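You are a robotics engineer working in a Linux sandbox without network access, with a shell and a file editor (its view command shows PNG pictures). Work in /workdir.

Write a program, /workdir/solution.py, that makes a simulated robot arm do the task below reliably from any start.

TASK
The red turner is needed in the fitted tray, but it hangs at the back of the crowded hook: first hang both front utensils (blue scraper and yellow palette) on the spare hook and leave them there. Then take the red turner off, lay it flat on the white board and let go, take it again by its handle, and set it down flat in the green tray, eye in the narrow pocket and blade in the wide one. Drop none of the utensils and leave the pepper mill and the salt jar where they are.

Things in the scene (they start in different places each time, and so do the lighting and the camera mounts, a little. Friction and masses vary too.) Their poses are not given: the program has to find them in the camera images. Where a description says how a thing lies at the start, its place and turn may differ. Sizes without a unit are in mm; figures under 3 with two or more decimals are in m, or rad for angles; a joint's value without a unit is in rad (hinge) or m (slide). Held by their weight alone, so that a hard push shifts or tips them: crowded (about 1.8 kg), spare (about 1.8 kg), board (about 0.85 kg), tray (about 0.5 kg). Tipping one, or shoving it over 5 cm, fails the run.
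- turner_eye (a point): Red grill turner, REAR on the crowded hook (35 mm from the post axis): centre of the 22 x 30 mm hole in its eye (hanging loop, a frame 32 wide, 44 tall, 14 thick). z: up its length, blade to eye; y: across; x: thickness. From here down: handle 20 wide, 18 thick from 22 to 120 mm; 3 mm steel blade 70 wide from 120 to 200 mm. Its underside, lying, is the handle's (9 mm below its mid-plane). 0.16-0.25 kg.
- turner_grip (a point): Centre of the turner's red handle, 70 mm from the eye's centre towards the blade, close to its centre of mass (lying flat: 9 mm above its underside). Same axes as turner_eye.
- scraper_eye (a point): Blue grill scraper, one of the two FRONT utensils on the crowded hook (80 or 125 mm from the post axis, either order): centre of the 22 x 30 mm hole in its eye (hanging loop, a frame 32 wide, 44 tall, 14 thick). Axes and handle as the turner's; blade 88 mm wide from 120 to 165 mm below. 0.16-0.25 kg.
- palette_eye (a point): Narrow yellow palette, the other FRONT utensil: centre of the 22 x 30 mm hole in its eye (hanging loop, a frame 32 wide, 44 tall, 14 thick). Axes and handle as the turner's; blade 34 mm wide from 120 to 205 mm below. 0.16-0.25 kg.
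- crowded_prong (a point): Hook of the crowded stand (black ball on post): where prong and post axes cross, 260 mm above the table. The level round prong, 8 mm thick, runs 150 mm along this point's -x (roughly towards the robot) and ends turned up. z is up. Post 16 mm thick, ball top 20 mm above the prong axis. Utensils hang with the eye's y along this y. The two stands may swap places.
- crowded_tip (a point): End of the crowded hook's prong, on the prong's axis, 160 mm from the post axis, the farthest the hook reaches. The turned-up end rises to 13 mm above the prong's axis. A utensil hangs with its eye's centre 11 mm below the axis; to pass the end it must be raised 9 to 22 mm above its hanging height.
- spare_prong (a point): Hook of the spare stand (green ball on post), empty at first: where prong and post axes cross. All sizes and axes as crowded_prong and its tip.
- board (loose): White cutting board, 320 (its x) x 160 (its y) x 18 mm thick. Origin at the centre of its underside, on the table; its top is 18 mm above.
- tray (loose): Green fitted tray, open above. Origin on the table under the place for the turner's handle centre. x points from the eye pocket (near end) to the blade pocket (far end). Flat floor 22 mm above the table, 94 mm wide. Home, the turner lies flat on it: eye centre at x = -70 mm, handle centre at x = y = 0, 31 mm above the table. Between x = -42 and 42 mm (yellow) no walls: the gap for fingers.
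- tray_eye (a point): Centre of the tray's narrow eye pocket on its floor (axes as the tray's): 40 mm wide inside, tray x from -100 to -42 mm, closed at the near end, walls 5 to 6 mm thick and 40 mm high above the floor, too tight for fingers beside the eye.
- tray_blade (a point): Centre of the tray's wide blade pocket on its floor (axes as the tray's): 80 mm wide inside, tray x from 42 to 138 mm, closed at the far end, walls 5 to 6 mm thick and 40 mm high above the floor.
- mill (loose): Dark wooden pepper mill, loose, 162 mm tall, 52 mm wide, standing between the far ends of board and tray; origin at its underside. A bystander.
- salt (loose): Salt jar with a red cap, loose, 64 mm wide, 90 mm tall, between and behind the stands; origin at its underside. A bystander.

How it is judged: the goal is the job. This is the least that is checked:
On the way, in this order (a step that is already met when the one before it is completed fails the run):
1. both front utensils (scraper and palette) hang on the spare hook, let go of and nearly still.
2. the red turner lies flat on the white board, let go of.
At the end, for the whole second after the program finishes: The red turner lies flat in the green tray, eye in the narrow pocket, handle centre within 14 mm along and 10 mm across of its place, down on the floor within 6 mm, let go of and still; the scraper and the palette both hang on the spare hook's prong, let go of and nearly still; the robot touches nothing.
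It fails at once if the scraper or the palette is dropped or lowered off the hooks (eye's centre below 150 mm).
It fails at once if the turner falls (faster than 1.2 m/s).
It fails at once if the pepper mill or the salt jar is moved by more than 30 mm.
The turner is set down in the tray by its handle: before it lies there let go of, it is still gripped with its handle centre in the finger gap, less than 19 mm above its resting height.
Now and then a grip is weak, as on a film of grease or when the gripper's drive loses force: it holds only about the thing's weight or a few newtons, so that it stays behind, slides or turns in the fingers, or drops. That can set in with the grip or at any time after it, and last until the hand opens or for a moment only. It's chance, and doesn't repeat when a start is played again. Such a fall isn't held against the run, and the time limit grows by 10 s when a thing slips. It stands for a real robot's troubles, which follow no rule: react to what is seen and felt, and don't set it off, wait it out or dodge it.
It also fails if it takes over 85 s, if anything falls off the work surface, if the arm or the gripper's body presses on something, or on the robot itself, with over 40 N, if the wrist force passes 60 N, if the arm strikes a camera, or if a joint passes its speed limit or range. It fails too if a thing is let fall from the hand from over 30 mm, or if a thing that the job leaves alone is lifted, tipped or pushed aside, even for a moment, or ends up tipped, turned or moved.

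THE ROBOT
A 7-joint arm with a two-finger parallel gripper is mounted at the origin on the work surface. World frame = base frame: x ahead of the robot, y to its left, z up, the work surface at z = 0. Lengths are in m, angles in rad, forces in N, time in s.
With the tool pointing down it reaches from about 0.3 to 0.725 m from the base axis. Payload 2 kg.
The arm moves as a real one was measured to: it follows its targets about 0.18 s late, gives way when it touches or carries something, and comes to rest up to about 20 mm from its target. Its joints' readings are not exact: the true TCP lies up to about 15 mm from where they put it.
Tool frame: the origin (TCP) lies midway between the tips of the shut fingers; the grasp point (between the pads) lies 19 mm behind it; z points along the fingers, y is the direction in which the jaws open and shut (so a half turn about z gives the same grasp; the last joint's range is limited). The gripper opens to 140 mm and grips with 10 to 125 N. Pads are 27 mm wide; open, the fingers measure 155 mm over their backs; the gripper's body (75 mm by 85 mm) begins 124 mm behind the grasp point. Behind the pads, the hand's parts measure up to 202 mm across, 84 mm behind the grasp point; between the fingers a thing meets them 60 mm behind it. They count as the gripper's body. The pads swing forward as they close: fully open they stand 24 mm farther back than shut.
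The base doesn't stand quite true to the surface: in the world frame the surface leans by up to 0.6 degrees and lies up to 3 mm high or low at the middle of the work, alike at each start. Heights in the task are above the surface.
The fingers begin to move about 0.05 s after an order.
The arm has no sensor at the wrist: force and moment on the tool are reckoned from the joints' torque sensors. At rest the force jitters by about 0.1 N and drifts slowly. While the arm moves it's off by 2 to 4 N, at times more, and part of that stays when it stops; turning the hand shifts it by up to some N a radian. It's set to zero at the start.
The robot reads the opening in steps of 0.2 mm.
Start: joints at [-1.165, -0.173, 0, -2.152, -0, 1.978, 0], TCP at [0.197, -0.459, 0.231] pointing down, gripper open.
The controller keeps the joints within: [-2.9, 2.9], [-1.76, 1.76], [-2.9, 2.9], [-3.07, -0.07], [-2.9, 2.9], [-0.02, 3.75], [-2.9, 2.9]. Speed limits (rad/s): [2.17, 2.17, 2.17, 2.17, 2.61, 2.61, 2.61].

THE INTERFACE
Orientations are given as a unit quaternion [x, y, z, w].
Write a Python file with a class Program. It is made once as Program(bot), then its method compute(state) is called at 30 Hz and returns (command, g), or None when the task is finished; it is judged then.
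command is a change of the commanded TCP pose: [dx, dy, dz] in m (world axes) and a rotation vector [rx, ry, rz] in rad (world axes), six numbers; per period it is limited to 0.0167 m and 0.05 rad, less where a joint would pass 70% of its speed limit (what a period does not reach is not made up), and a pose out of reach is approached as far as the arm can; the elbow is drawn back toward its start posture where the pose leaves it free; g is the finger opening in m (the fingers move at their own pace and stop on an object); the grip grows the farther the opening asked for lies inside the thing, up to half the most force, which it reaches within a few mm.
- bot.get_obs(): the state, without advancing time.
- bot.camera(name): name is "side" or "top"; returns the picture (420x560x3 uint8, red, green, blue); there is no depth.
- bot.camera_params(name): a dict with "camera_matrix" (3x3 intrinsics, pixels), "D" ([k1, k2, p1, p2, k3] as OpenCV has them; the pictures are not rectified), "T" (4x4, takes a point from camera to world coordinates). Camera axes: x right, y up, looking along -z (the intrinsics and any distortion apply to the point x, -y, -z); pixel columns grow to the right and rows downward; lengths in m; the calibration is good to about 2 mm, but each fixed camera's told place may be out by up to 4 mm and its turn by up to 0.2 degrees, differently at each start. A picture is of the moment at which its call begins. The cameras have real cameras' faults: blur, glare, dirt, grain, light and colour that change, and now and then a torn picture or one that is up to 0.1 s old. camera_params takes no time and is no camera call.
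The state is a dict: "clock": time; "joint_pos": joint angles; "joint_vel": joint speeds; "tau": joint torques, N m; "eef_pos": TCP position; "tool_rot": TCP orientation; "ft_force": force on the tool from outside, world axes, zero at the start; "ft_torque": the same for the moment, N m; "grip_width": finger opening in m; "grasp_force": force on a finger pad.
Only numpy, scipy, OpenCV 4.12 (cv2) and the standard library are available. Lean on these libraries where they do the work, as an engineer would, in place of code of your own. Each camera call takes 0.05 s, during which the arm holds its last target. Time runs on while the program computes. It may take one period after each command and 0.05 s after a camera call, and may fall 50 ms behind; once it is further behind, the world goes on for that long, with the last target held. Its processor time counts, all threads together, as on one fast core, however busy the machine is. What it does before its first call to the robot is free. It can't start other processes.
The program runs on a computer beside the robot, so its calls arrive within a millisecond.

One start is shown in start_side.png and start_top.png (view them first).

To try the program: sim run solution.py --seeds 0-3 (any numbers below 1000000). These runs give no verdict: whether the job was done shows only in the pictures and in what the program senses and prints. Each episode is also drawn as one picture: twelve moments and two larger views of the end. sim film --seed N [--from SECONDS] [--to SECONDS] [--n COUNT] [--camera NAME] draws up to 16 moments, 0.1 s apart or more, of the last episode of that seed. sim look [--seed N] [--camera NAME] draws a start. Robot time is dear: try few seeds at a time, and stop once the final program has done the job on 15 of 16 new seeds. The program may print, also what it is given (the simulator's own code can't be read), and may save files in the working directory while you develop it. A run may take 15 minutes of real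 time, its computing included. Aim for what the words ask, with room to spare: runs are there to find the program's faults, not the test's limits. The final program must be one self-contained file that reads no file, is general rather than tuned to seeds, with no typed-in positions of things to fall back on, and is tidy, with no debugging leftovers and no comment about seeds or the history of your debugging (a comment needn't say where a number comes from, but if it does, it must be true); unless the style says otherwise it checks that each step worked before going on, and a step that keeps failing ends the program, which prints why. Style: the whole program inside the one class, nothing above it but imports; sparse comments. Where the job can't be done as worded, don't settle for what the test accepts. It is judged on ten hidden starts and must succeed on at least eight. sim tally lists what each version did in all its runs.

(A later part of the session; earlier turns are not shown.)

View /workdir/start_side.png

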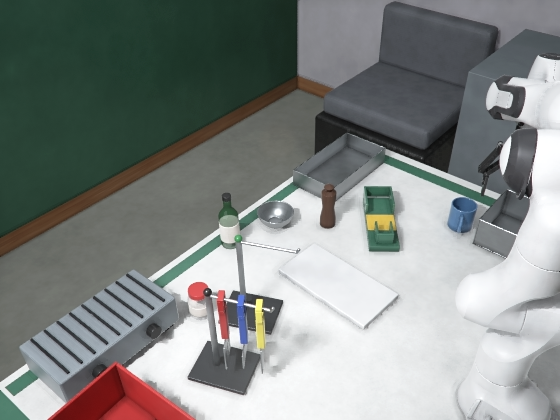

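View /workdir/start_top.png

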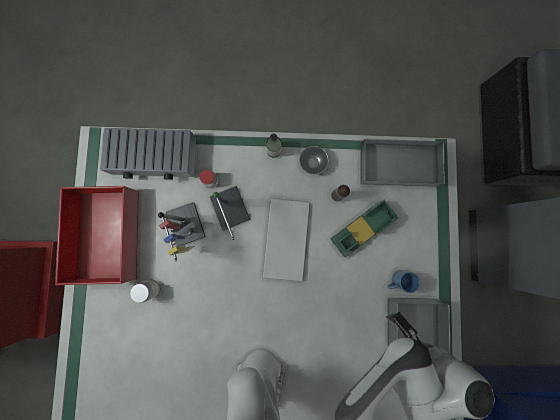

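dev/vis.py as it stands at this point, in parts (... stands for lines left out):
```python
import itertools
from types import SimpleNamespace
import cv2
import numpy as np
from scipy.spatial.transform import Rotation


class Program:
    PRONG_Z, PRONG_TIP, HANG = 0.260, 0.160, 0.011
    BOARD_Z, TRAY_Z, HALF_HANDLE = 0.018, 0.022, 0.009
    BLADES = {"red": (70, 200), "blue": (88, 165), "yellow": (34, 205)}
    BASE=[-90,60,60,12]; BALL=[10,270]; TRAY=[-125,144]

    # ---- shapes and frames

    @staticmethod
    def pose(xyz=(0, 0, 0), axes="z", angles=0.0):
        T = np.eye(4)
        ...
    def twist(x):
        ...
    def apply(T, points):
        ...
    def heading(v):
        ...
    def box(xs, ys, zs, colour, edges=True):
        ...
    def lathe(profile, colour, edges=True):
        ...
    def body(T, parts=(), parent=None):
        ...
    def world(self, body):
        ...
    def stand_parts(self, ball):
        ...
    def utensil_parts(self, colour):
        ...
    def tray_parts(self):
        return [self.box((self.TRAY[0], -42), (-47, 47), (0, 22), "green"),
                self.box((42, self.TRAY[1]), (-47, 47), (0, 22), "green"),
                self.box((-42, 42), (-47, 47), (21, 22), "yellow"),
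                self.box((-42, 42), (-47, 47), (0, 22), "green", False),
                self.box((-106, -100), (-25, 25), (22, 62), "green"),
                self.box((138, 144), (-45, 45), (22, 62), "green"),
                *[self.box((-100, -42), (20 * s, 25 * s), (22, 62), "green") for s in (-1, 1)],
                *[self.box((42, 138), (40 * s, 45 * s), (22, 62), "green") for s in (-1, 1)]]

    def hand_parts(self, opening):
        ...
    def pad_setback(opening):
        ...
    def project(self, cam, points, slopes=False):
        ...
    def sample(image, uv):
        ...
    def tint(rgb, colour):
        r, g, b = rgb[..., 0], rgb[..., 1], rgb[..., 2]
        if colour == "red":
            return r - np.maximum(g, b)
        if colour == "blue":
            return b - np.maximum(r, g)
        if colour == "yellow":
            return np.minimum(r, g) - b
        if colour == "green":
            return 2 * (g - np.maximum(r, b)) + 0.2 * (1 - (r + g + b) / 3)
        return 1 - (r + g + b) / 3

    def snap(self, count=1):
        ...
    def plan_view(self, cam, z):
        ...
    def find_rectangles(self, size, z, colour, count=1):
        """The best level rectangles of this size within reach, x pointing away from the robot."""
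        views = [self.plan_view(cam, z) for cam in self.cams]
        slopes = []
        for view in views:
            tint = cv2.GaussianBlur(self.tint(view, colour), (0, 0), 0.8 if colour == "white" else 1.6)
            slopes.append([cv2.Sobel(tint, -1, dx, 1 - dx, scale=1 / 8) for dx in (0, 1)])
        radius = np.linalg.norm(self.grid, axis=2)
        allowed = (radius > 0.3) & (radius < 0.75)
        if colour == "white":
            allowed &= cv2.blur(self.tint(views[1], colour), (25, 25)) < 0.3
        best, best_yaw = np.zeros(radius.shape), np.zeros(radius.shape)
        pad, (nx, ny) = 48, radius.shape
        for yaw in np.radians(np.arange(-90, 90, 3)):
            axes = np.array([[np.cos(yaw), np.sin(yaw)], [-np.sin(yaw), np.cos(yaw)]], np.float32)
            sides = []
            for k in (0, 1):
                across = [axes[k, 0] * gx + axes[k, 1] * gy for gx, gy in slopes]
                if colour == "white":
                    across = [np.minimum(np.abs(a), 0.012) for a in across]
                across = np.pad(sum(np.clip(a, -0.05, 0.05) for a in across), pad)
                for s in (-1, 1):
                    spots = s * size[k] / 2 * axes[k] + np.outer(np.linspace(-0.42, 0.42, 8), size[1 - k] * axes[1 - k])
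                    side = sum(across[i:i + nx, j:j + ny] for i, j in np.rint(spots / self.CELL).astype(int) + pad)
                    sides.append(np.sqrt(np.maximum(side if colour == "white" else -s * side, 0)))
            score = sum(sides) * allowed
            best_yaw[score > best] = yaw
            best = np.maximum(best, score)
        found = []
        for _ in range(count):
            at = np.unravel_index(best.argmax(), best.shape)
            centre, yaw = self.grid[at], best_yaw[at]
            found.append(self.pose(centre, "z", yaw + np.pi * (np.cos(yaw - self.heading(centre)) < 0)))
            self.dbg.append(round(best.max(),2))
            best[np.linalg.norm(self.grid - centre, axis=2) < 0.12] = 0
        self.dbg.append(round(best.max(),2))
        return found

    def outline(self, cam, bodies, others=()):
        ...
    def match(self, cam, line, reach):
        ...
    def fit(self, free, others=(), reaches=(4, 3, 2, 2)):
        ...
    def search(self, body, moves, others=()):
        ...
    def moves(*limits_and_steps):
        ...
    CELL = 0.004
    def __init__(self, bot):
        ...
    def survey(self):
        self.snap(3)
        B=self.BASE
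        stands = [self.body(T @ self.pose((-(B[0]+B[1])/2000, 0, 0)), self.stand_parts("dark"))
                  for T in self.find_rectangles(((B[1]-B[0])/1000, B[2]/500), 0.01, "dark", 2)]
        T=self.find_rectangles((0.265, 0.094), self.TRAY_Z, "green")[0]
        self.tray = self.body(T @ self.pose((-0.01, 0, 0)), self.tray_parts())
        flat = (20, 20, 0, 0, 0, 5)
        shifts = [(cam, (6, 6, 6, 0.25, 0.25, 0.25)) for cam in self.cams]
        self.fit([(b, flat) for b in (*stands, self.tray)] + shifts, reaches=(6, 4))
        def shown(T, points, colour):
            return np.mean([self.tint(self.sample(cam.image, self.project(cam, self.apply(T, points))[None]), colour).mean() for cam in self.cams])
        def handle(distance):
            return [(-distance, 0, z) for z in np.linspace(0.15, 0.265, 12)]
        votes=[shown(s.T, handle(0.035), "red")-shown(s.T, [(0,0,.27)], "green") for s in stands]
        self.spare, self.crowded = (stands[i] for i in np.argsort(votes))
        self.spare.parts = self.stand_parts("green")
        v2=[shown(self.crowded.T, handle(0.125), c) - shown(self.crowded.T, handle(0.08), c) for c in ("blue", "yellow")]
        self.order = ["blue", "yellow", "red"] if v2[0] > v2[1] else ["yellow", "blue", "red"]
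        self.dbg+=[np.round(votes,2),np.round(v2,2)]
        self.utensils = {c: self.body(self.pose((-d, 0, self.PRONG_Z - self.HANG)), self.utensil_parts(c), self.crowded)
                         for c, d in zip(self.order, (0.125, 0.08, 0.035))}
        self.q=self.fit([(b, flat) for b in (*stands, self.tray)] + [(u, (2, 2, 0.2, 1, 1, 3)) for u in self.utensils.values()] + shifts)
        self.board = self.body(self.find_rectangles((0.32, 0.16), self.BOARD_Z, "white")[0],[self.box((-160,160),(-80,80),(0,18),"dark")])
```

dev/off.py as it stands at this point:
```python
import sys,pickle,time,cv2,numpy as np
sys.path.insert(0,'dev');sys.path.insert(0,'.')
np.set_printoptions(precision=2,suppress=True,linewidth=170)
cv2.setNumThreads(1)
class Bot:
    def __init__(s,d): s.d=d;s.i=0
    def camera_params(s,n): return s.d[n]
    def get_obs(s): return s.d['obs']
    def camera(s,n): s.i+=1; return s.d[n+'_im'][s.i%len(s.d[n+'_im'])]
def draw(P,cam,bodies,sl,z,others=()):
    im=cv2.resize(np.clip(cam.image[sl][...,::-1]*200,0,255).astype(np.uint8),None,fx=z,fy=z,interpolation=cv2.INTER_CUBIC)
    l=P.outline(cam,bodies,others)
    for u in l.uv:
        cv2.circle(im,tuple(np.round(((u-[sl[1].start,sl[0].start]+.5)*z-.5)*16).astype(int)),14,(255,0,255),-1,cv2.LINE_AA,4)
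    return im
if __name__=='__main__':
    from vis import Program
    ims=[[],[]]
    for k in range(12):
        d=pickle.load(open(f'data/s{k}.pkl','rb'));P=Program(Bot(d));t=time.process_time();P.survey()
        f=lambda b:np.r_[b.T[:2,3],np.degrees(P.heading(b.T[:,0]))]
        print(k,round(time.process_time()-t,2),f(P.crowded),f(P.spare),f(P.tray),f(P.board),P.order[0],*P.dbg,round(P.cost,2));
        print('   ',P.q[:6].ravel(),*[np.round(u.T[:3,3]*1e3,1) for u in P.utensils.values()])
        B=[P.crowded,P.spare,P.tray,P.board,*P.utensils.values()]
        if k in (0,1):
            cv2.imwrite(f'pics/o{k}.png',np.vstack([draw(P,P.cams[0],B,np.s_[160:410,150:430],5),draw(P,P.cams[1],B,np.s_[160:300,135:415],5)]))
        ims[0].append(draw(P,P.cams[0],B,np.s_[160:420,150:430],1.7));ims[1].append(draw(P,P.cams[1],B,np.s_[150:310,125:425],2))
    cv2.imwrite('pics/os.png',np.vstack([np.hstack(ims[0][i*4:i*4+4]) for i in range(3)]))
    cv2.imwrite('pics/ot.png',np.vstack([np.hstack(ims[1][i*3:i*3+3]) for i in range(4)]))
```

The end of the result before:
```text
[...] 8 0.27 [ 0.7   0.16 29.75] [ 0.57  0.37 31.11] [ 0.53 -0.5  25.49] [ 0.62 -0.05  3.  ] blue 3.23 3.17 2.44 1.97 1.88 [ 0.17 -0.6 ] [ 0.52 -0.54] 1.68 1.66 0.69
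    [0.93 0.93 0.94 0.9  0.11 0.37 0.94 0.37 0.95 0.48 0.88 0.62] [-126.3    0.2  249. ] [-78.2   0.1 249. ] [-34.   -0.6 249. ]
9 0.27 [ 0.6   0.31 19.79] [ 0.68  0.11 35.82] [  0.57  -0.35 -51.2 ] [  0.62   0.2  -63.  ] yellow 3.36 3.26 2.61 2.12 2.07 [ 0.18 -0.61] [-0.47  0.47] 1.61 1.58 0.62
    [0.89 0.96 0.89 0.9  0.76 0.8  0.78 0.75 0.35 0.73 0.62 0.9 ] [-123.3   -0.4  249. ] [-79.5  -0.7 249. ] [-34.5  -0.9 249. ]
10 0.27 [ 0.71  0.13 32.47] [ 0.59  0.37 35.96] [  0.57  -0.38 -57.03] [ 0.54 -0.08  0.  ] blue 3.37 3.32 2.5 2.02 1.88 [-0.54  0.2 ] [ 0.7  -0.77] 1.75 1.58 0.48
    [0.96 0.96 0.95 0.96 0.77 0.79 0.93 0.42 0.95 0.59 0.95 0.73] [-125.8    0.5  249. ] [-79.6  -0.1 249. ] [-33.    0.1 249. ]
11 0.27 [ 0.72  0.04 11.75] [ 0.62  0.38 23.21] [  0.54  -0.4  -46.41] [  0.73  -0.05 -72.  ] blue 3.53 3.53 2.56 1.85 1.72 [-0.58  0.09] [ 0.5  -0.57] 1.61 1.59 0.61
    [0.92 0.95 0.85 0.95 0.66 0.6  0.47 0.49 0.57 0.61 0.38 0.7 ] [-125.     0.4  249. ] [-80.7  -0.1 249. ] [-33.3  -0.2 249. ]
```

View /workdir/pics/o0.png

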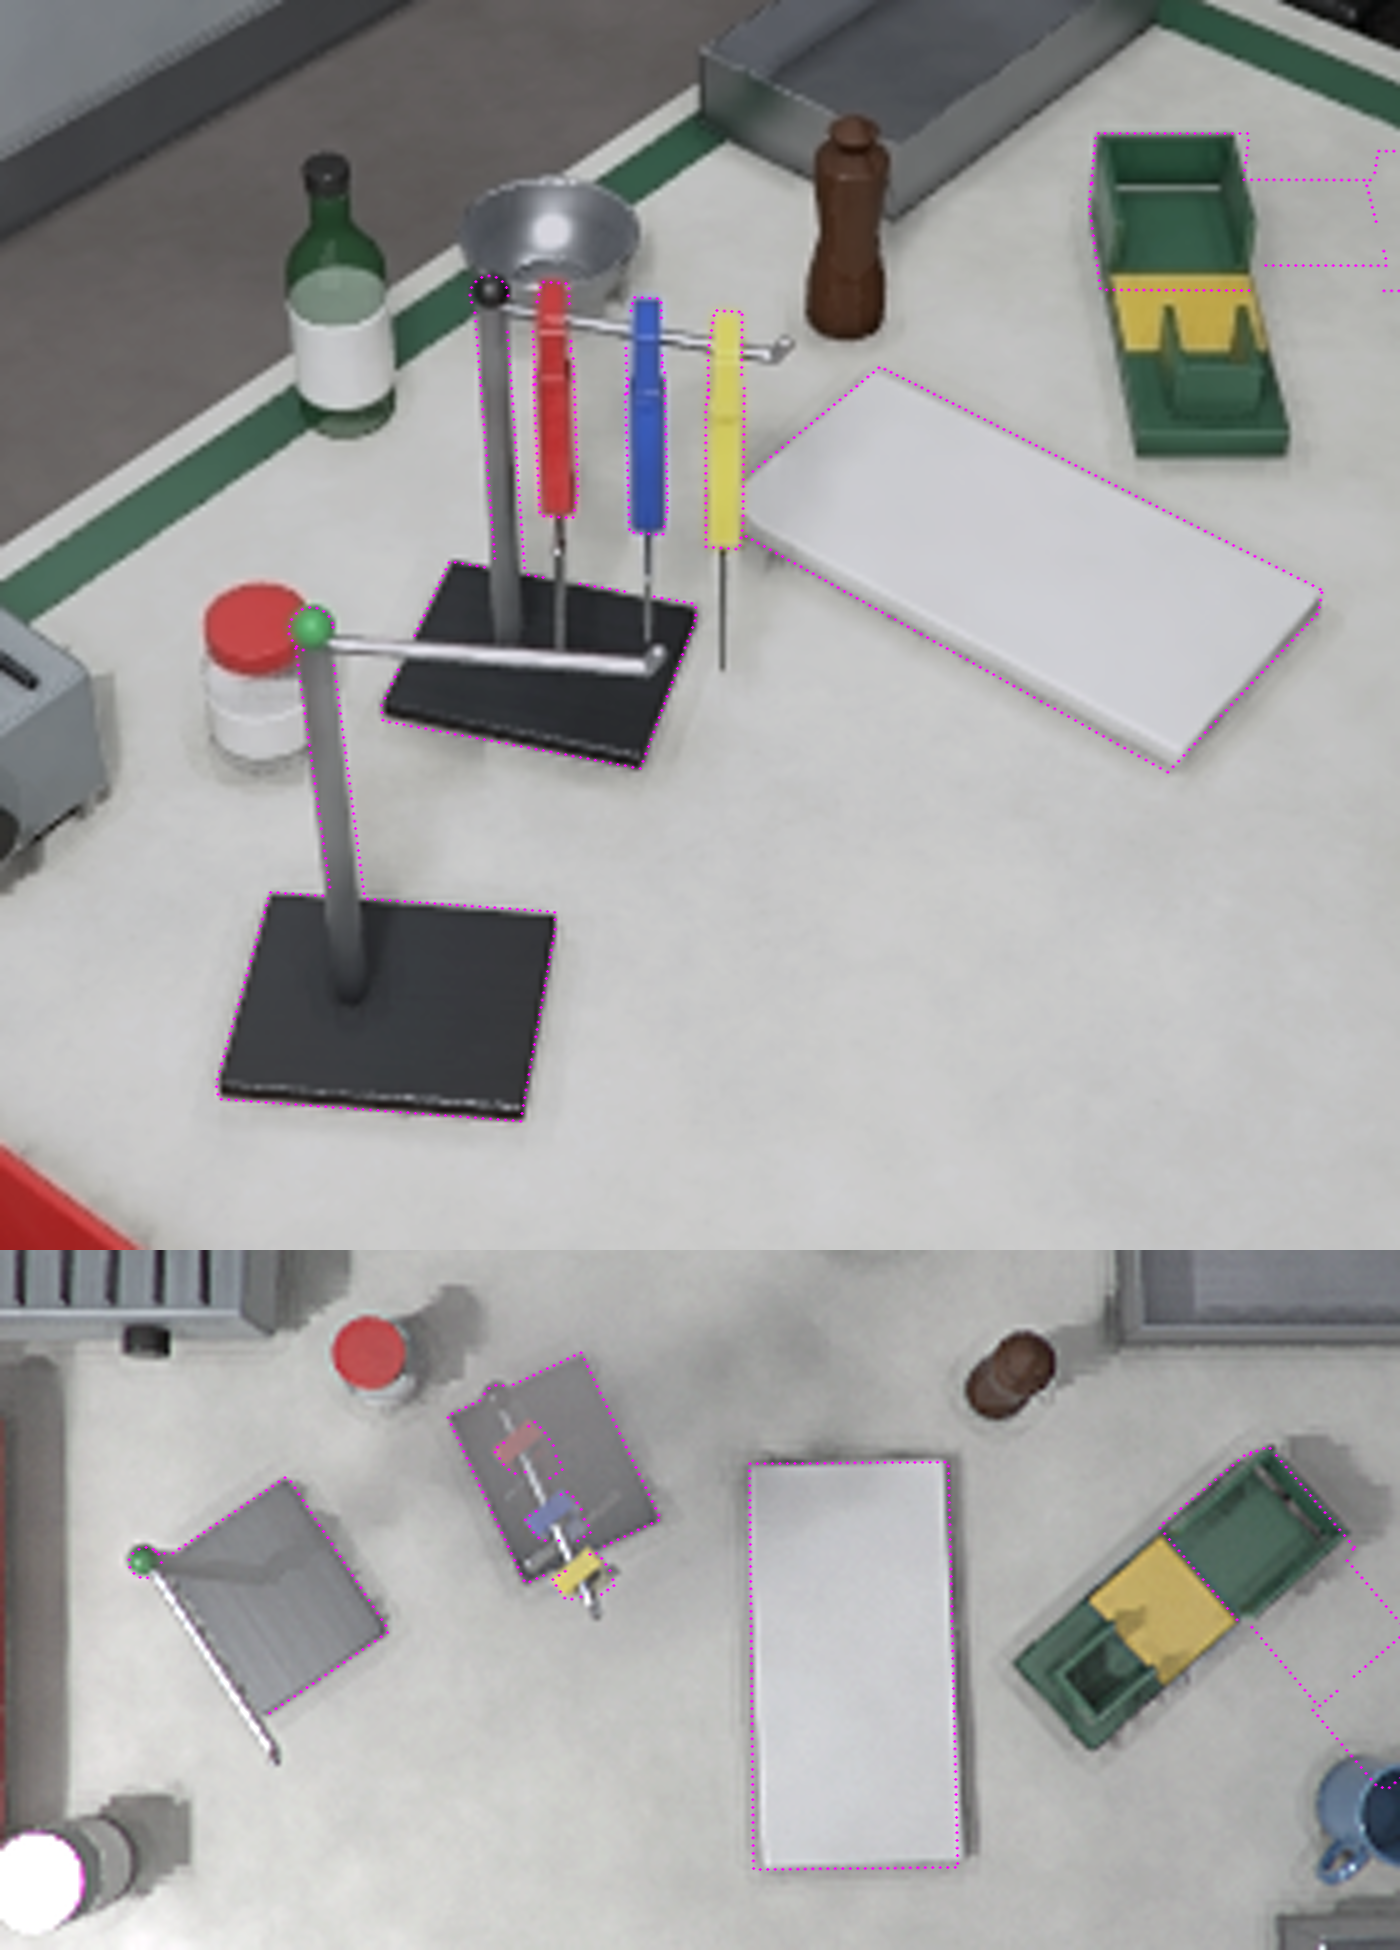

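```bash
cd /workdir; python3 - <<'E'
s=open('dev/vis.py').read()
s=s.replace('''        return 1 - (r + g + b) / 3
''','''        if colour == "green or yellow":
            return np.clip(np.maximum(2 * (g - np.maximum(r, b)), np.minimum(r, g) - b), 0, 0.2)
        return 1 - (r + g + b) / 3
''').replace('self.TRAY_Z, "green")[0]','self.TRAY_Z, "green or yellow")[0]')
s=s.replace('''            allowed &= cv2.blur(self.tint(views[1], colour), (25, 25)) < 0.3
''','''            for other in (self.crowded, self.spare, self.tray):
                allowed &= np.linalg.norm(self.grid - other.T[:3, 3], axis=2) > 0.15
            allowed &= cv2.blur(np.minimum(*[self.tint(v, colour) for v in views]), (25, 25)) < 0.25
''')
s=s.replace("self.box((-106, -100), (-25, 25), (22, 62)","self.box((-106, -100), (-25, 25), (22, 62)")
open('dev/vis.py','w').write(s)
E
OMP_NUM_THREADS=1 python3 dev/off.py
cat > dev/dims.py <<'E'
from off import *
from vis import Program
D=[pickle.load(open(f'data/s{k}.pkl','rb')) for k in range(12)]
def cost():
    c=[]
    for d in D:
        P=Program(Bot(d));P.find_rectangles=lambda size,z,col,count=1,P=P,d=d:d.setdefault(col,None) or d.__setitem__(col,Program.find_rectangles(P,size,z,col,count)) or d[col]
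        P.survey();c.append(P.cost)
    return np.mean(c)
for name,i,vals in [('TRAY',0,(-130,-125,-120,-115)),('TRAY',1,(135,140,144)),('BASE',0,(-92,-90,-88)),('BASE',1,(58,60,62)),('BASE',2,(59,60,61)),('BASE',3,(8,10,12,14)),('BALL',0,(9,10,11,12)),('BALL',1,(266,268,270))]:
    L=getattr(Program,name);r=[]
    for v in vals: L[i]=v;r.append(cost())
    L[i]=vals[int(np.argmin(r))];print(name,i,vals,np.round(r,4).tolist())
E
OMP_NUM_THREADS=1 python3 dev/dims.py
```

View /workdir/pics/o1.png

View /workdir/pics/ot.png

```text
0 0.27 [ 0.68  0.09 25.23] [ 0.58  0.32 33.86] [  0.55  -0.41 -49.9 ] [ 0.51 -0.16  0.  ] yellow 3.36 3.16 2.63 2.07 1.01 [-0.55  0.22] [-0.6   0.64] 1.75 1.54 0.56
    [0.95 0.9  0.96 0.84 0.85 0.78 0.95 0.48 0.92 0.39 0.88 0.36] [-125.9    0.9  249. ] [-82.5   0.3 249. ] [-32.7  -0.7 249. ]
1 0.25 [ 0.61  0.38 36.6 ] [ 0.69  0.09 28.2 ] [  0.62  -0.37 -60.28] [ 0.58 -0.13  6.  ] blue 3.57 3.46 2.52 2.34 1.16 [-0.62  0.34] [ 0.7  -0.77] 1.7 1.49 0.5
    [0.93 0.95 0.88 0.94 0.79 0.86 0.91 0.76 0.94 0.77 0.8  0.73] [-126.8    0.3  249. ] [-79.    0.1 249. ] [-38.3  -0.8 249. ]
2 0.25 [ 0.7   0.15 31.33] [ 0.57  0.32 21.75] [  0.56  -0.41 -61.22] [ 0.6 -0.1 -3. ] blue 3.48 3.47 2.87 2.21 1.06 [ 0.24 -0.6 ] [ 0.58 -0.59] 1.74 1.6 0.55
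    [0.92 0.96 0.89 0.91 0.8  0.83 0.93 0.48 0.94 0.53 0.94 0.65] [-125.2    0.9  249. ] [-79.4   0.3 249. ] [-33.9  -0.1 249. ]
3 0.26 [ 0.53  0.37 33.37] [ 0.71  0.14 23.39] [  0.58  -0.4  -62.84] [ 0.55 -0.1   6.  ] yellow 3.49 3.46 2.79 2.43 1.13 [ 0.14 -0.62] [-0.48  0.42] 1.75 1.58 0.55
    [0.92 0.93 0.9  0.79 0.88 0.83 0.91 0.72 0.34 0.57 0.9  0.78] [-124.8   -0.3  249. ] [-78.5   0.3 249. ] [-36.6  -0.8 249. ]
4 0.25 [ 0.53  0.38 31.08] [ 0.72  0.1  21.4 ] [  0.58  -0.41 -46.24] [  0.58   0.24 -45.  ] yellow 3.56 3.22 2.52 2.4 1.13 [-0.61  0.27] [-0.55  0.6 ] 1.49 1.49 0.63
    [0.89 0.9  0.89 0.78 0.95 0.81 0.95 0.56 0.87 0.67 0.81 0.83] [-126.2    0.7  249. ] [-78.    0.3 249. ] [-32.2  -0.1 249. ]
5 0.25 [ 0.72  0.09 27.08] [ 0.59  0.34 23.92] [  0.53  -0.37 -56.8 ] [ 0.59 -0.13  0.  ] blue 3.54 3.47 2.93 2.32 1.26 [-0.72  0.17] [ 0.46 -0.44] 1.71 1.64 0.59
    [0.97 0.96 0.91 0.93 0.74 0.75 0.52 0.49 0.88 0.54 0.87 0.64] [-124.2    0.6  249. ] [-79.   -0.1 249. ] [-34.6  -0.7 249. ]
6 0.25 [ 0.66  0.12 34.02] [ 0.61  0.36 26.76] [  0.59  -0.38 -60.56] [  0.74  -0.1  -90.  ] blue 3.57 3.57 2.71 2.13 1.05 [ 0.33 -0.68] [ 0.71 -0.7 ] 1.55 1.53 0.48
    [0.94 0.94 0.97 0.96 0.8  0.85 0.8  0.48 0.95 0.6  0.95 0.66] [-128.6    0.3  249. ] [-78.5  -0.  249. ] [-37.7   0.1 249. ]
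7 0.25 [ 0.7   0.12 35.89] [ 0.57  0.35 27.41] [  0.52  -0.44 -51.45] [ 0.56 -0.16 -9.  ] yellow 3.55 3.44 2.85 2.05 1.04 [-0.57  0.1 ] [-0.46  0.47] 1.68 1.6 0.52
    [0.93 0.95 0.93 0.93 0.74 0.73 0.79 0.57 0.38 0.51 0.78 0.6 ] [-125.5   -0.2  249. ] [-82.    0.2 249. ] [-35.6   0.3 249. ]
8 0.26 [ 0.71  0.16 29.68] [ 0.57  0.37 31.05] [  0.55  -0.39 -47.47] [ 0.62 -0.06  3.  ] blue 3.23 3.17 2.44 1.91 1.05 [ 0.3  -0.58] [ 0.55 -0.57] 1.71 1.47 0.56
    [0.95 0.94 0.94 0.91 0.79 0.77 0.93 0.55 0.95 0.61 0.86 0.64] [-126.7    0.5  249. ] [-78.3   0.1 249. ] [-33.9  -0.4 249. ]
9 0.26 [ 0.6   0.31 19.79] [ 0.68  0.11 35.83] [  0.57  -0.35 -51.2 ] [ 0.56 -0.1  -9.  ] yellow 3.36 3.26 2.61 2.12 1.02 [ 0.18 -0.61] [-0.47  0.48] 1.49 1.48 0.62
    [0.89 0.96 0.89 0.9  0.75 0.8  0.78 0.75 0.36 0.72 0.61 0.9 ] [-123.3   -0.4  249. ] [-79.5  -0.7 249. ] [-34.5  -0.8 249. ]
10 0.26 [ 0.71  0.13 32.47] [ 0.59  0.37 35.95] [  0.57  -0.38 -57.04] [ 0.54 -0.08  0.  ] blue 3.37 3.32 2.5 2.12 1.05 [-0.54  0.2 ] [ 0.68 -0.75] 1.75 1.52 0.49
    [0.96 0.96 0.95 0.96 0.77 0.78 0.92 0.41 0.95 0.59 0.95 0.73] [-125.8    0.5  249. ] [-79.6  -0.1 249. ] [-33.    0.1 249. ]
11 0.26 [ 0.72  0.04 11.75] [ 0.62  0.38 23.21] [  0.54  -0.4  -46.4 ] [ 0.52 -0.16 -3.  ] blue 3.53 3.53 2.56 1.83 1.01 [-0.57  0.09] [ 0.5  -0.56] 1.56 1.51 0.61
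    [0.92 0.95 0.85 0.95 0.66 0.6  0.47 0.49 0.57 0.61 0.38 0.7 ] [-125.     0.4  249. ] [-80.7  -0.2 249. ] [-33.3  -0.2 249. ]
TRAY 0 (-130, -125, -120, -115) [0.5394, 0.555, 0.5098, 0.4861]
TRAY 1 (135, 140, 144) [0.4858, 0.4865, 0.4861]
BASE 0 (-92, -90, -88) [0.4526, 0.4858, 0.5635]
BASE 1 (58, 60, 62) [0.4048, 0.4526, 0.522]
BASE 2 (59, 60, 61) [0.3968, 0.4048, 0.4549]
BASE 3 (8, 10, 12, 14) [0.4337, 0.4007, 0.3968, 0.4243]
BALL 0 (9, 10, 11, 12) [0.4019, 0.3968, 0.4078, 0.4311]
BALL 1 (266, 268, 270) [0.4226, 0.4068, 0.3968]
```

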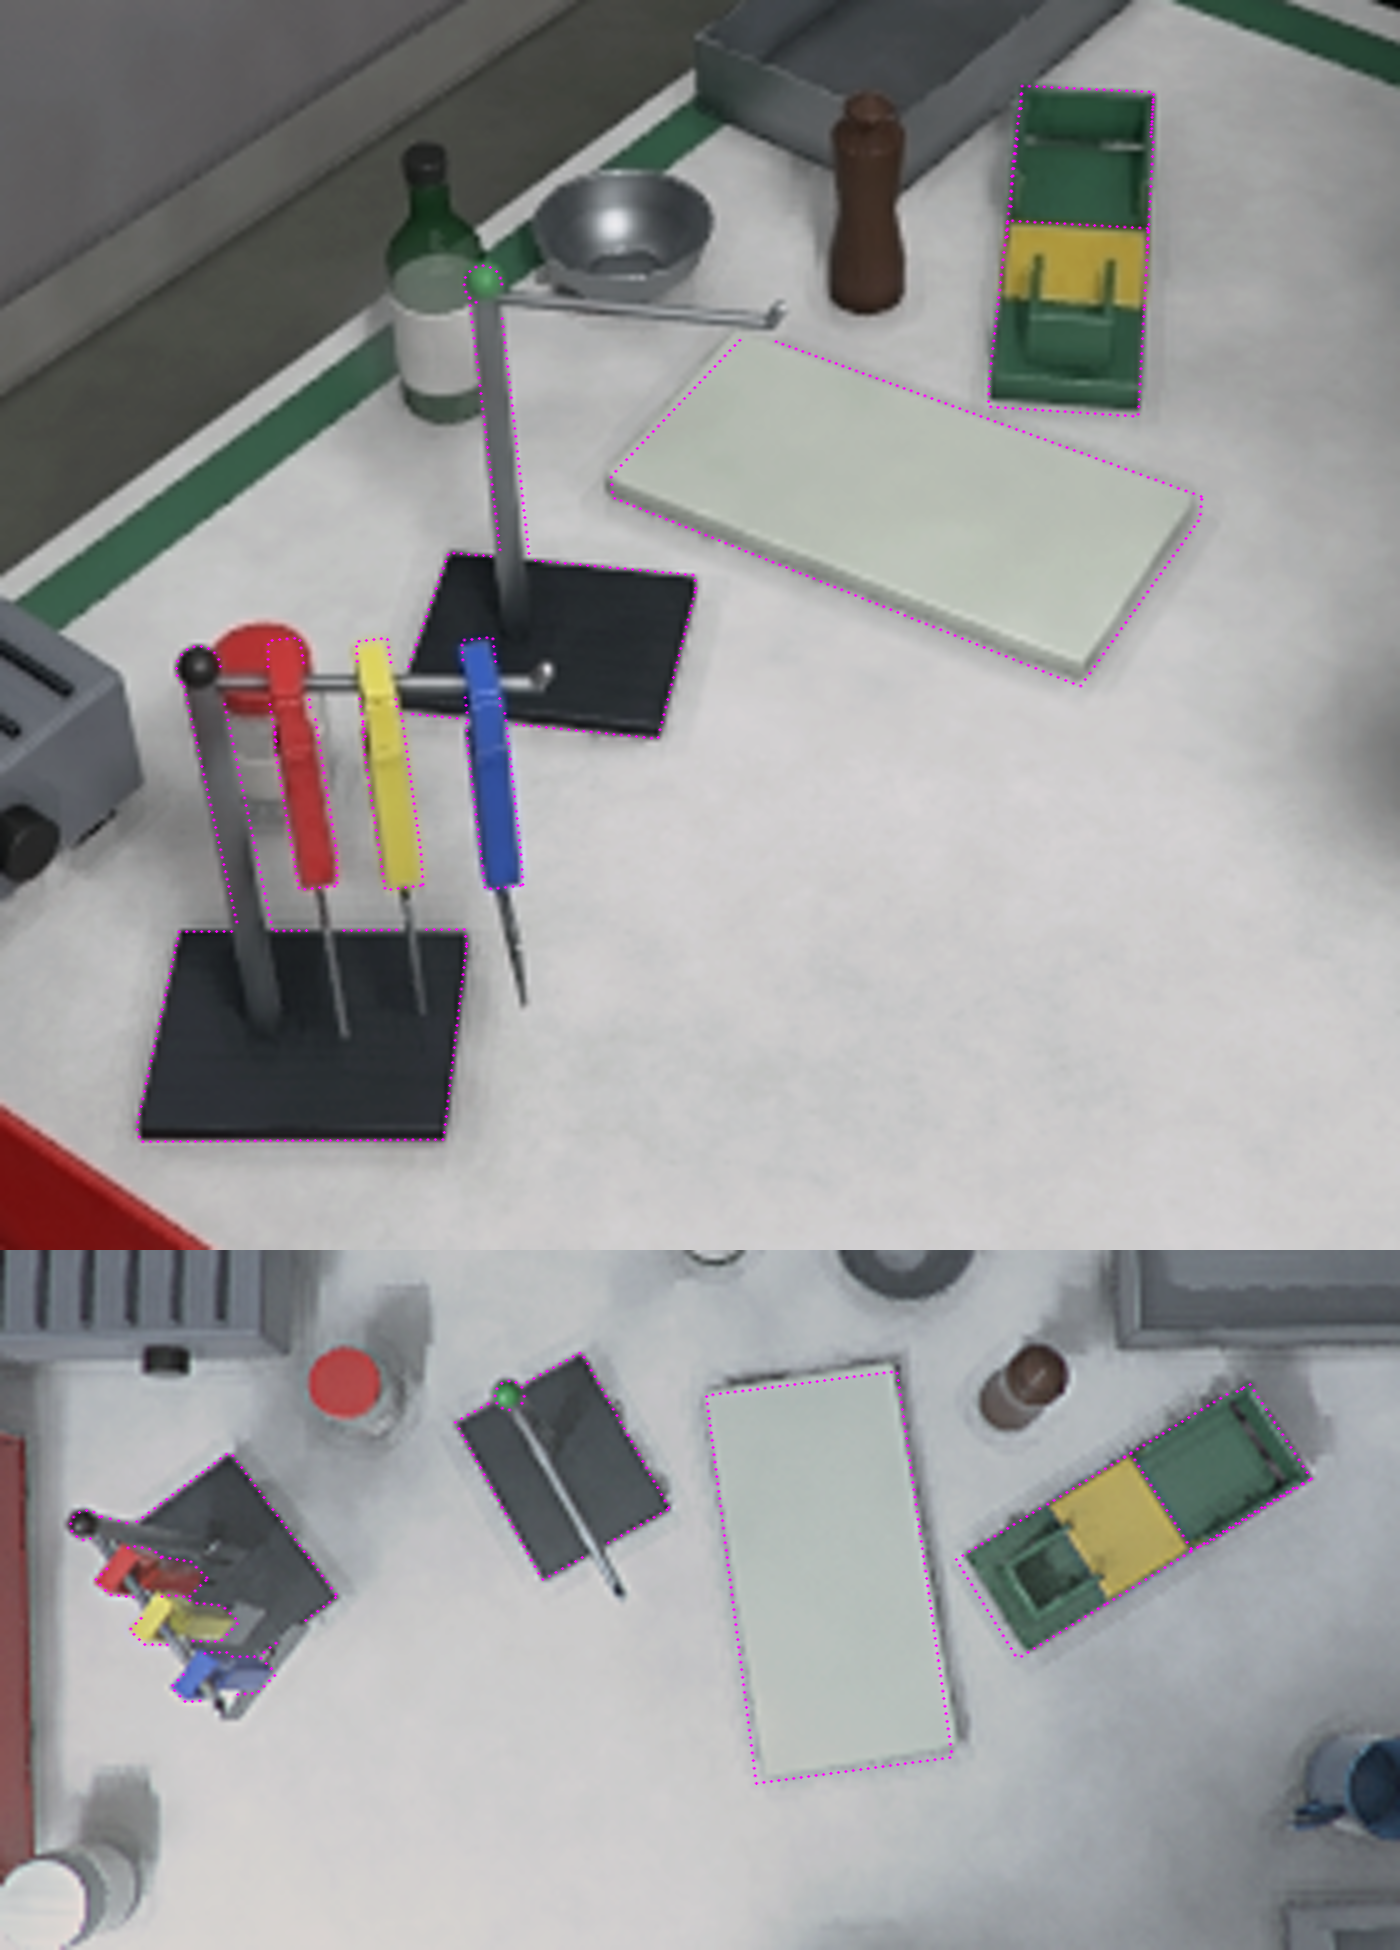

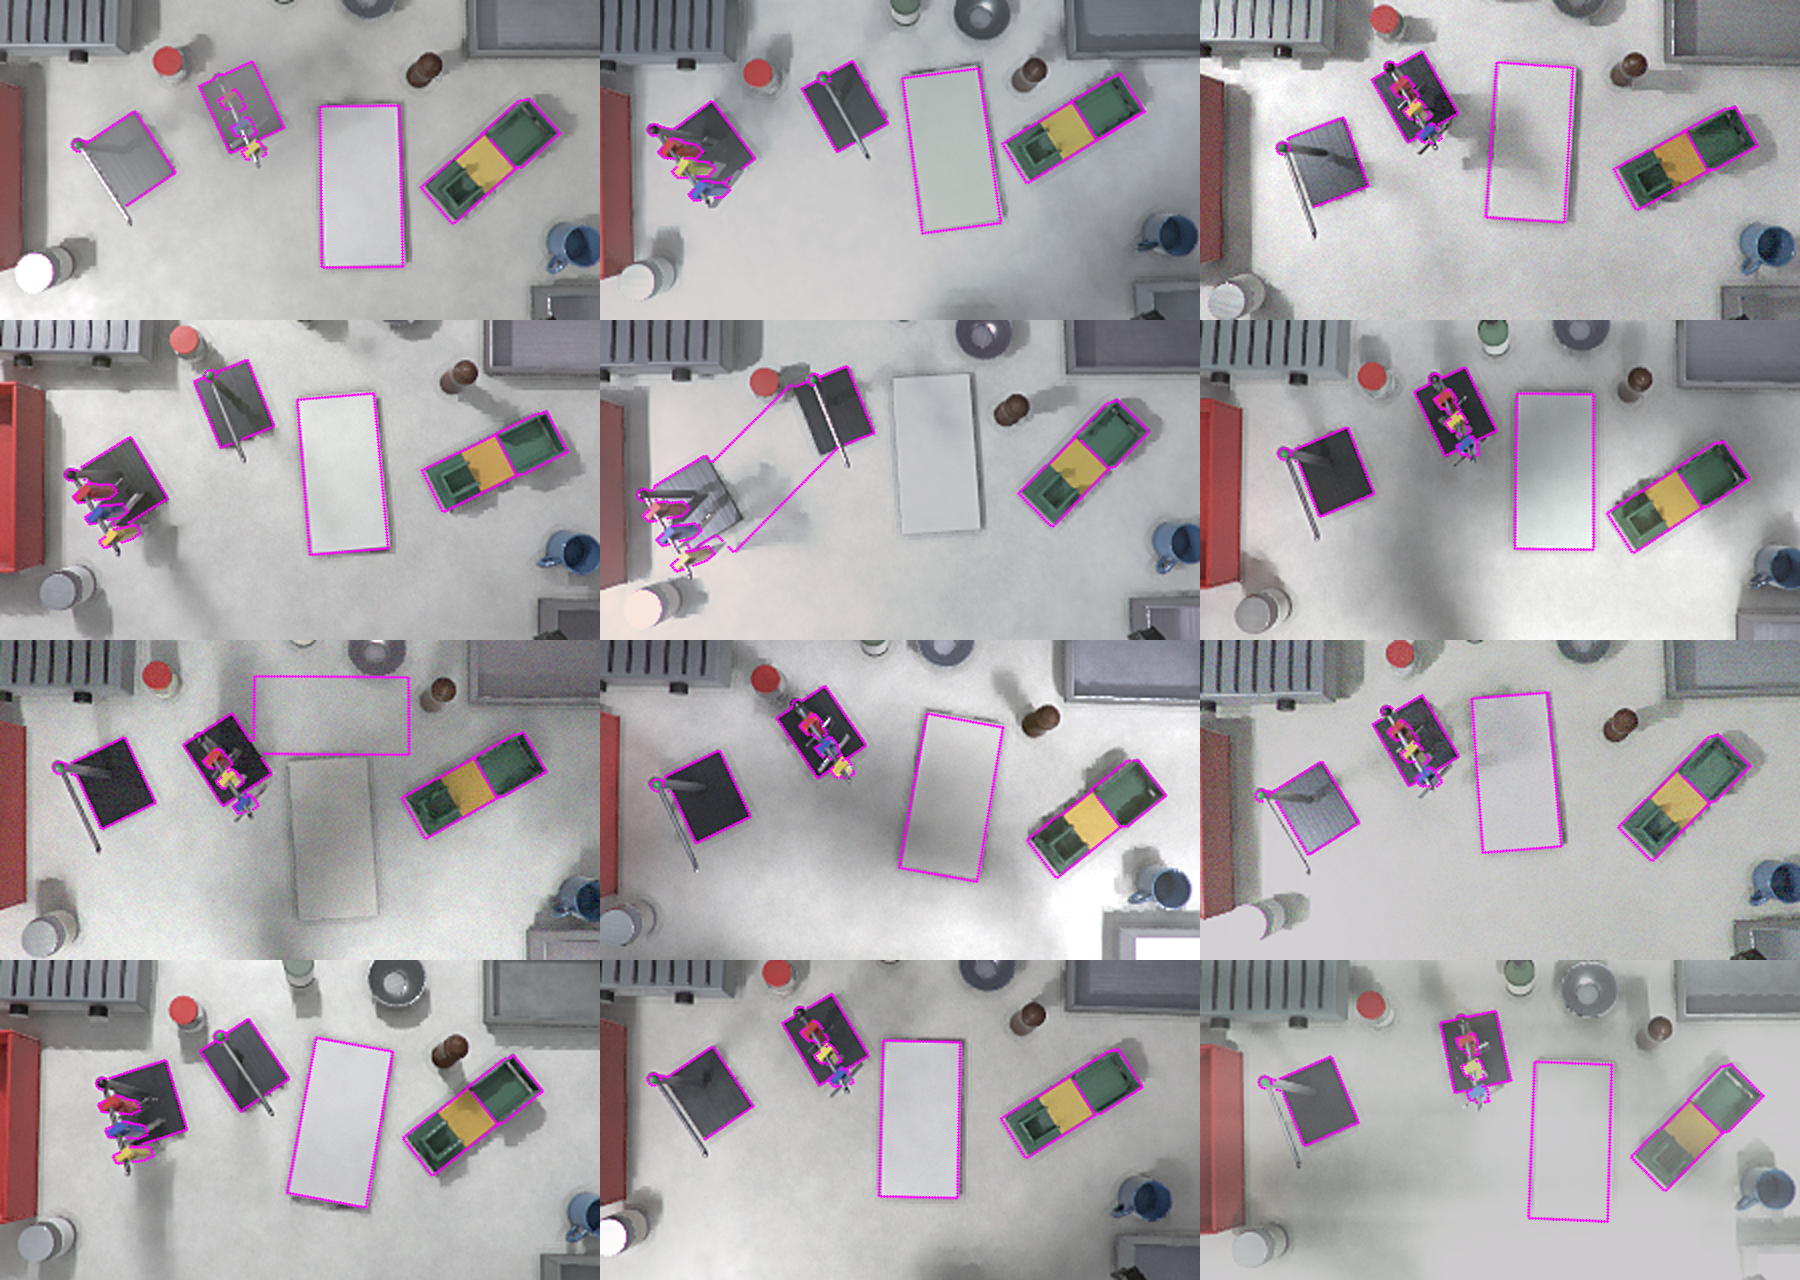

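```bash
cd /workdir; python3 - <<'E'
s=open('dev/vis.py').read()
a=s.index("                across = [axes[k, 0]");b=s.index("            score = sum(sides)")
s=s[:a]+'''                across = [np.pad(np.clip(axes[k, 0] * gx + axes[k, 1] * gy, -cap, cap), pad) for gx, gy in slopes]
                for s in (-1, 1):
                    along = np.linspace(-0.45, 0.45, 12) * size[1 - k]
                    spots = np.rint((s * size[k] / 2 * axes[k] + np.outer(along, axes[1 - k])) / self.CELL)
                    edges = [sum(a[i:i + nx, j:j + ny] for i, j in spots.astype(int) + pad) for a in across]
                    edge = sum(np.abs(e) if faint else np.maximum(-s * e, 0) for e in edges)
                    sides.append(np.sqrt(edge / (24 * cap)))
'''+s[b:]
s=s.replace("score = sum(sides) * allowed","score = sum(sides) / 4 * allowed")
s=s.replace('''        slopes = []
''','''        faint = colour == "white"
        cap, slopes = 0.012 if faint else 0.05, []
''').replace('0.8 if colour == "white" else 1.6','0.8 if faint else 1.6').replace('        if colour == "white":\n','        if faint:\n')
s=s.replace('''            allowed &= cv2.blur(np.minimum(*[self.tint(v, colour) for v in views]), (25, 25)) < 0.25
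''','''            allowed &= cv2.blur(np.minimum(*[self.tint(v, colour) for v in views]), (25, 25)) < 0.3
''')
s=s.replace("BASE=[-90,60,60,12]; BALL=[10,270]; TRAY=[-125,144]","BASE=[-95,55,60,12]; BALL=[10,270]; TRAY=[-117,140]")
open('dev/vis.py','w').write(s)
s=open('dev/dims.py').read()
a=s.index("[('TRAY'");b=s.index(":\n    L=")
s=s[:a]+"[('TRAY',0,(-119,-117,-115,-113)),('TRAY',1,(130,135,140,144)),('BASE',0,(-96,-95,-94,-93)),('BASE',1,(53,54,55,56)),('BASE',2,(59,59.5,60)),('BASE',3,(10,11,12,13)),('BALL',0,(9,10,11,12)),('BALL',1,(268,269,270,271,272))]"+s[b:]
open('dev/dims.py','w').write(s)
E
OMP_NUM_THREADS=1 python3 dev/off.py;OMP_NUM_THREADS=1 python3 dev/dims.py
```

```text
0 0.44 [ 0.67  0.09 25.45] [ 0.57  0.32 34.49] [  0.53  -0.41 -49.51] [ 0.5  -0.16  0.  ] yellow 0.93 0.89 0.75 0.57 0.29 [-0.59  0.24] [-0.68  0.71] 0.99 0.73 0.31
    [0.97 0.93 0.98 0.86 0.91 0.91 0.95 0.63 0.94 0.51 0.85 0.41] [-125.3    0.7  249. ] [-82.5   0.3 249. ] [-32.7  -0.5 249. ]
1 0.42 [ 0.6   0.37 37.  ] [ 0.68  0.09 28.56] [  0.6   -0.38 -60.06] [ 0.58 -0.13  9.  ] blue 1.0 0.96 0.73 0.66 0.32 [-0.62  0.35] [ 0.73 -0.8 ] 0.92 0.74 0.27
    [0.96 0.96 0.95 0.95 0.91 0.97 0.94 0.72 0.94 0.79 0.81 0.74] [-126.8    0.2  249. ] [-79.3   0.2 249. ] [-38.7  -0.8 249. ]
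2 0.41 [ 0.69  0.15 31.5 ] [ 0.55  0.32 22.03] [  0.55  -0.41 -61.05] [ 0.59 -0.11 -3.  ] blue 0.98 0.97 0.8 0.61 0.3 [ 0.21 -0.61] [ 0.66 -0.67] 0.94 0.75 0.36
    [0.95 0.96 0.96 0.95 0.87 0.91 0.91 0.6  0.94 0.64 0.94 0.75] [-124.8    0.7  249. ] [-79.3   0.2 249. ] [-33.9  -0.3 249. ]
3 0.41 [ 0.52  0.36 33.66] [ 0.69  0.14 23.88] [  0.56  -0.4  -62.61] [ 0.54 -0.1   6.  ] yellow 0.98 0.97 0.78 0.68 0.32 [-0.68  0.19] [-0.55  0.49] 1.0 0.78 0.34
    [0.91 0.89 0.97 0.95 0.91 0.94 0.91 0.78 0.42 0.61 0.94 0.81] [-124.7   -0.1  249. ] [-78.6   0.2 249. ] [-37.   -0.7 249. ]
4 0.42 [ 0.51  0.38 31.22] [ 0.7   0.1  21.69] [  0.56  -0.41 -45.87] [ 0.59 -0.12  3.  ] yellow 0.99 0.89 0.74 0.66 0.32 [-0.57  0.27] [-0.59  0.63] 0.8 0.79 0.45
    [0.95 0.97 0.98 0.89 0.94 0.93 0.93 0.6  0.83 0.66 0.81 0.82] [-126.1    0.6  249. ] [-78.3   0.1 249. ] [-32.6   0.  249. ]
5 0.42 [ 0.71  0.08 27.25] [ 0.58  0.34 24.25] [  0.52  -0.38 -56.42] [ 0.58 -0.13  0.  ] blue 0.99 0.97 0.81 0.64 0.35 [-0.71  0.19] [ 0.51 -0.5 ] 0.96 0.86 0.39
    [0.98 0.97 0.91 0.93 0.81 0.9  0.57 0.56 0.93 0.63 0.94 0.76] [-124.2    0.5  249. ] [-78.9  -0.  249. ] [-34.7  -0.5 249. ]
6 0.42 [ 0.65  0.12 34.5 ] [ 0.6   0.35 27.12] [  0.58  -0.38 -60.37] [ 0.47 -0.11  3.  ] blue 1.0 1.0 0.76 0.59 0.3 [-0.66  0.38] [ 0.81 -0.81] 0.93 0.77 0.29
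    [0.99 0.97 0.98 0.97 0.85 0.9  0.79 0.61 0.93 0.72 0.95 0.78] [-128.4    0.1  249. ] [-78.4  -0.1 249. ] [-37.8   0.1 249. ]
7 0.43 [ 0.69  0.12 36.5 ] [ 0.56  0.35 27.84] [  0.51  -0.45 -50.98] [ 0.55 -0.16 -9.  ] yellow 0.99 0.96 0.82 0.58 0.4 [-0.58  0.14] [-0.54  0.56] 0.89 0.82 0.27
    [0.96 0.97 0.94 0.96 0.8  0.85 0.82 0.58 0.39 0.55 0.79 0.65] [-125.1    0.   249. ] [-82.1  -0.  249. ] [-35.6   0.2 249. ]
8 0.41 [ 0.7   0.15 30.08] [ 0.56  0.36 31.45] [  0.54  -0.4  -47.02] [ 0.61 -0.06  3.  ] blue 0.91 0.88 0.7 0.52 0.3 [ 0.24 -0.65] [ 0.61 -0.63] 0.92 0.69 0.36
    [0.94 0.95 0.99 0.97 0.81 0.84 0.94 0.59 0.95 0.69 0.89 0.78] [-125.9    0.4  249. ] [-77.9   0.1 249. ] [-33.6  -0.1 249. ]
9 0.41 [ 0.59  0.3  19.76] [ 0.67  0.11 36.15] [  0.56  -0.35 -50.86] [ 0.54 -0.1  -9.  ] yellow 0.94 0.91 0.78 0.59 0.29 [ 0.22 -0.64] [-0.55  0.56] 0.85 0.76 0.44
    [0.91 0.96 0.95 0.96 0.82 0.9  0.77 0.74 0.36 0.73 0.68 0.9 ] [-123.7   -0.4  249. ] [-80.2  -0.5 249. ] [-35.4  -0.4 249. ]
10 0.42 [ 0.7   0.13 32.91] [ 0.58  0.37 36.48] [  0.55  -0.39 -56.74] [ 0.52 -0.09  0.  ] blue 0.93 0.92 0.7 0.59 0.31 [-0.5   0.22] [ 0.76 -0.85] 0.99 0.77 0.24
    [0.99 0.97 0.96 0.96 0.89 0.92 0.92 0.71 0.94 0.64 0.95 0.79] [-125.3    0.   249. ] [-79.4   0.1 249. ] [-32.9  -0.4 249. ]
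11 0.43 [ 0.71  0.04 11.79] [ 0.61  0.38 23.43] [  0.52  -0.41 -46.  ] [ 0.51 -0.17 -3.  ] blue 0.99 0.99 0.72 0.5 0.28 [ 0.11 -0.59] [ 0.54 -0.62] 0.89 0.74 0.39
    [0.87 0.95 0.94 0.96 0.71 0.68 0.45 0.53 0.6  0.63 0.44 0.75] [-124.9    0.5  249. ] [-81.1   0.2 249. ] [-33.8   0.  249. ]
TRAY 0 (-119, -117, -115, -113) [0.3509, 0.3428, 0.3476, 0.3645]
TRAY 1 (130, 135, 140, 144) [0.3552, 0.3419, 0.3428, 0.3428]
BASE 0 (-96, -95, -94, -93) [0.3469, 0.3419, 0.3578, 0.3913]
BASE 1 (53, 54, 55, 56) [0.3736, 0.3502, 0.3419, 0.3491]
BASE 2 (59, 59.5, 60) [0.3465, 0.338, 0.3419]
BASE 3 (10, 11, 12, 13) [0.3302, 0.329, 0.338, 0.3552]
BALL 0 (9, 10, 11, 12) [0.3357, 0.329, 0.343, 0.371]
BALL 1 (268, 269, 270, 271, 272) [0.3376, 0.3314, 0.329, 0.3272, 0.3301]
```

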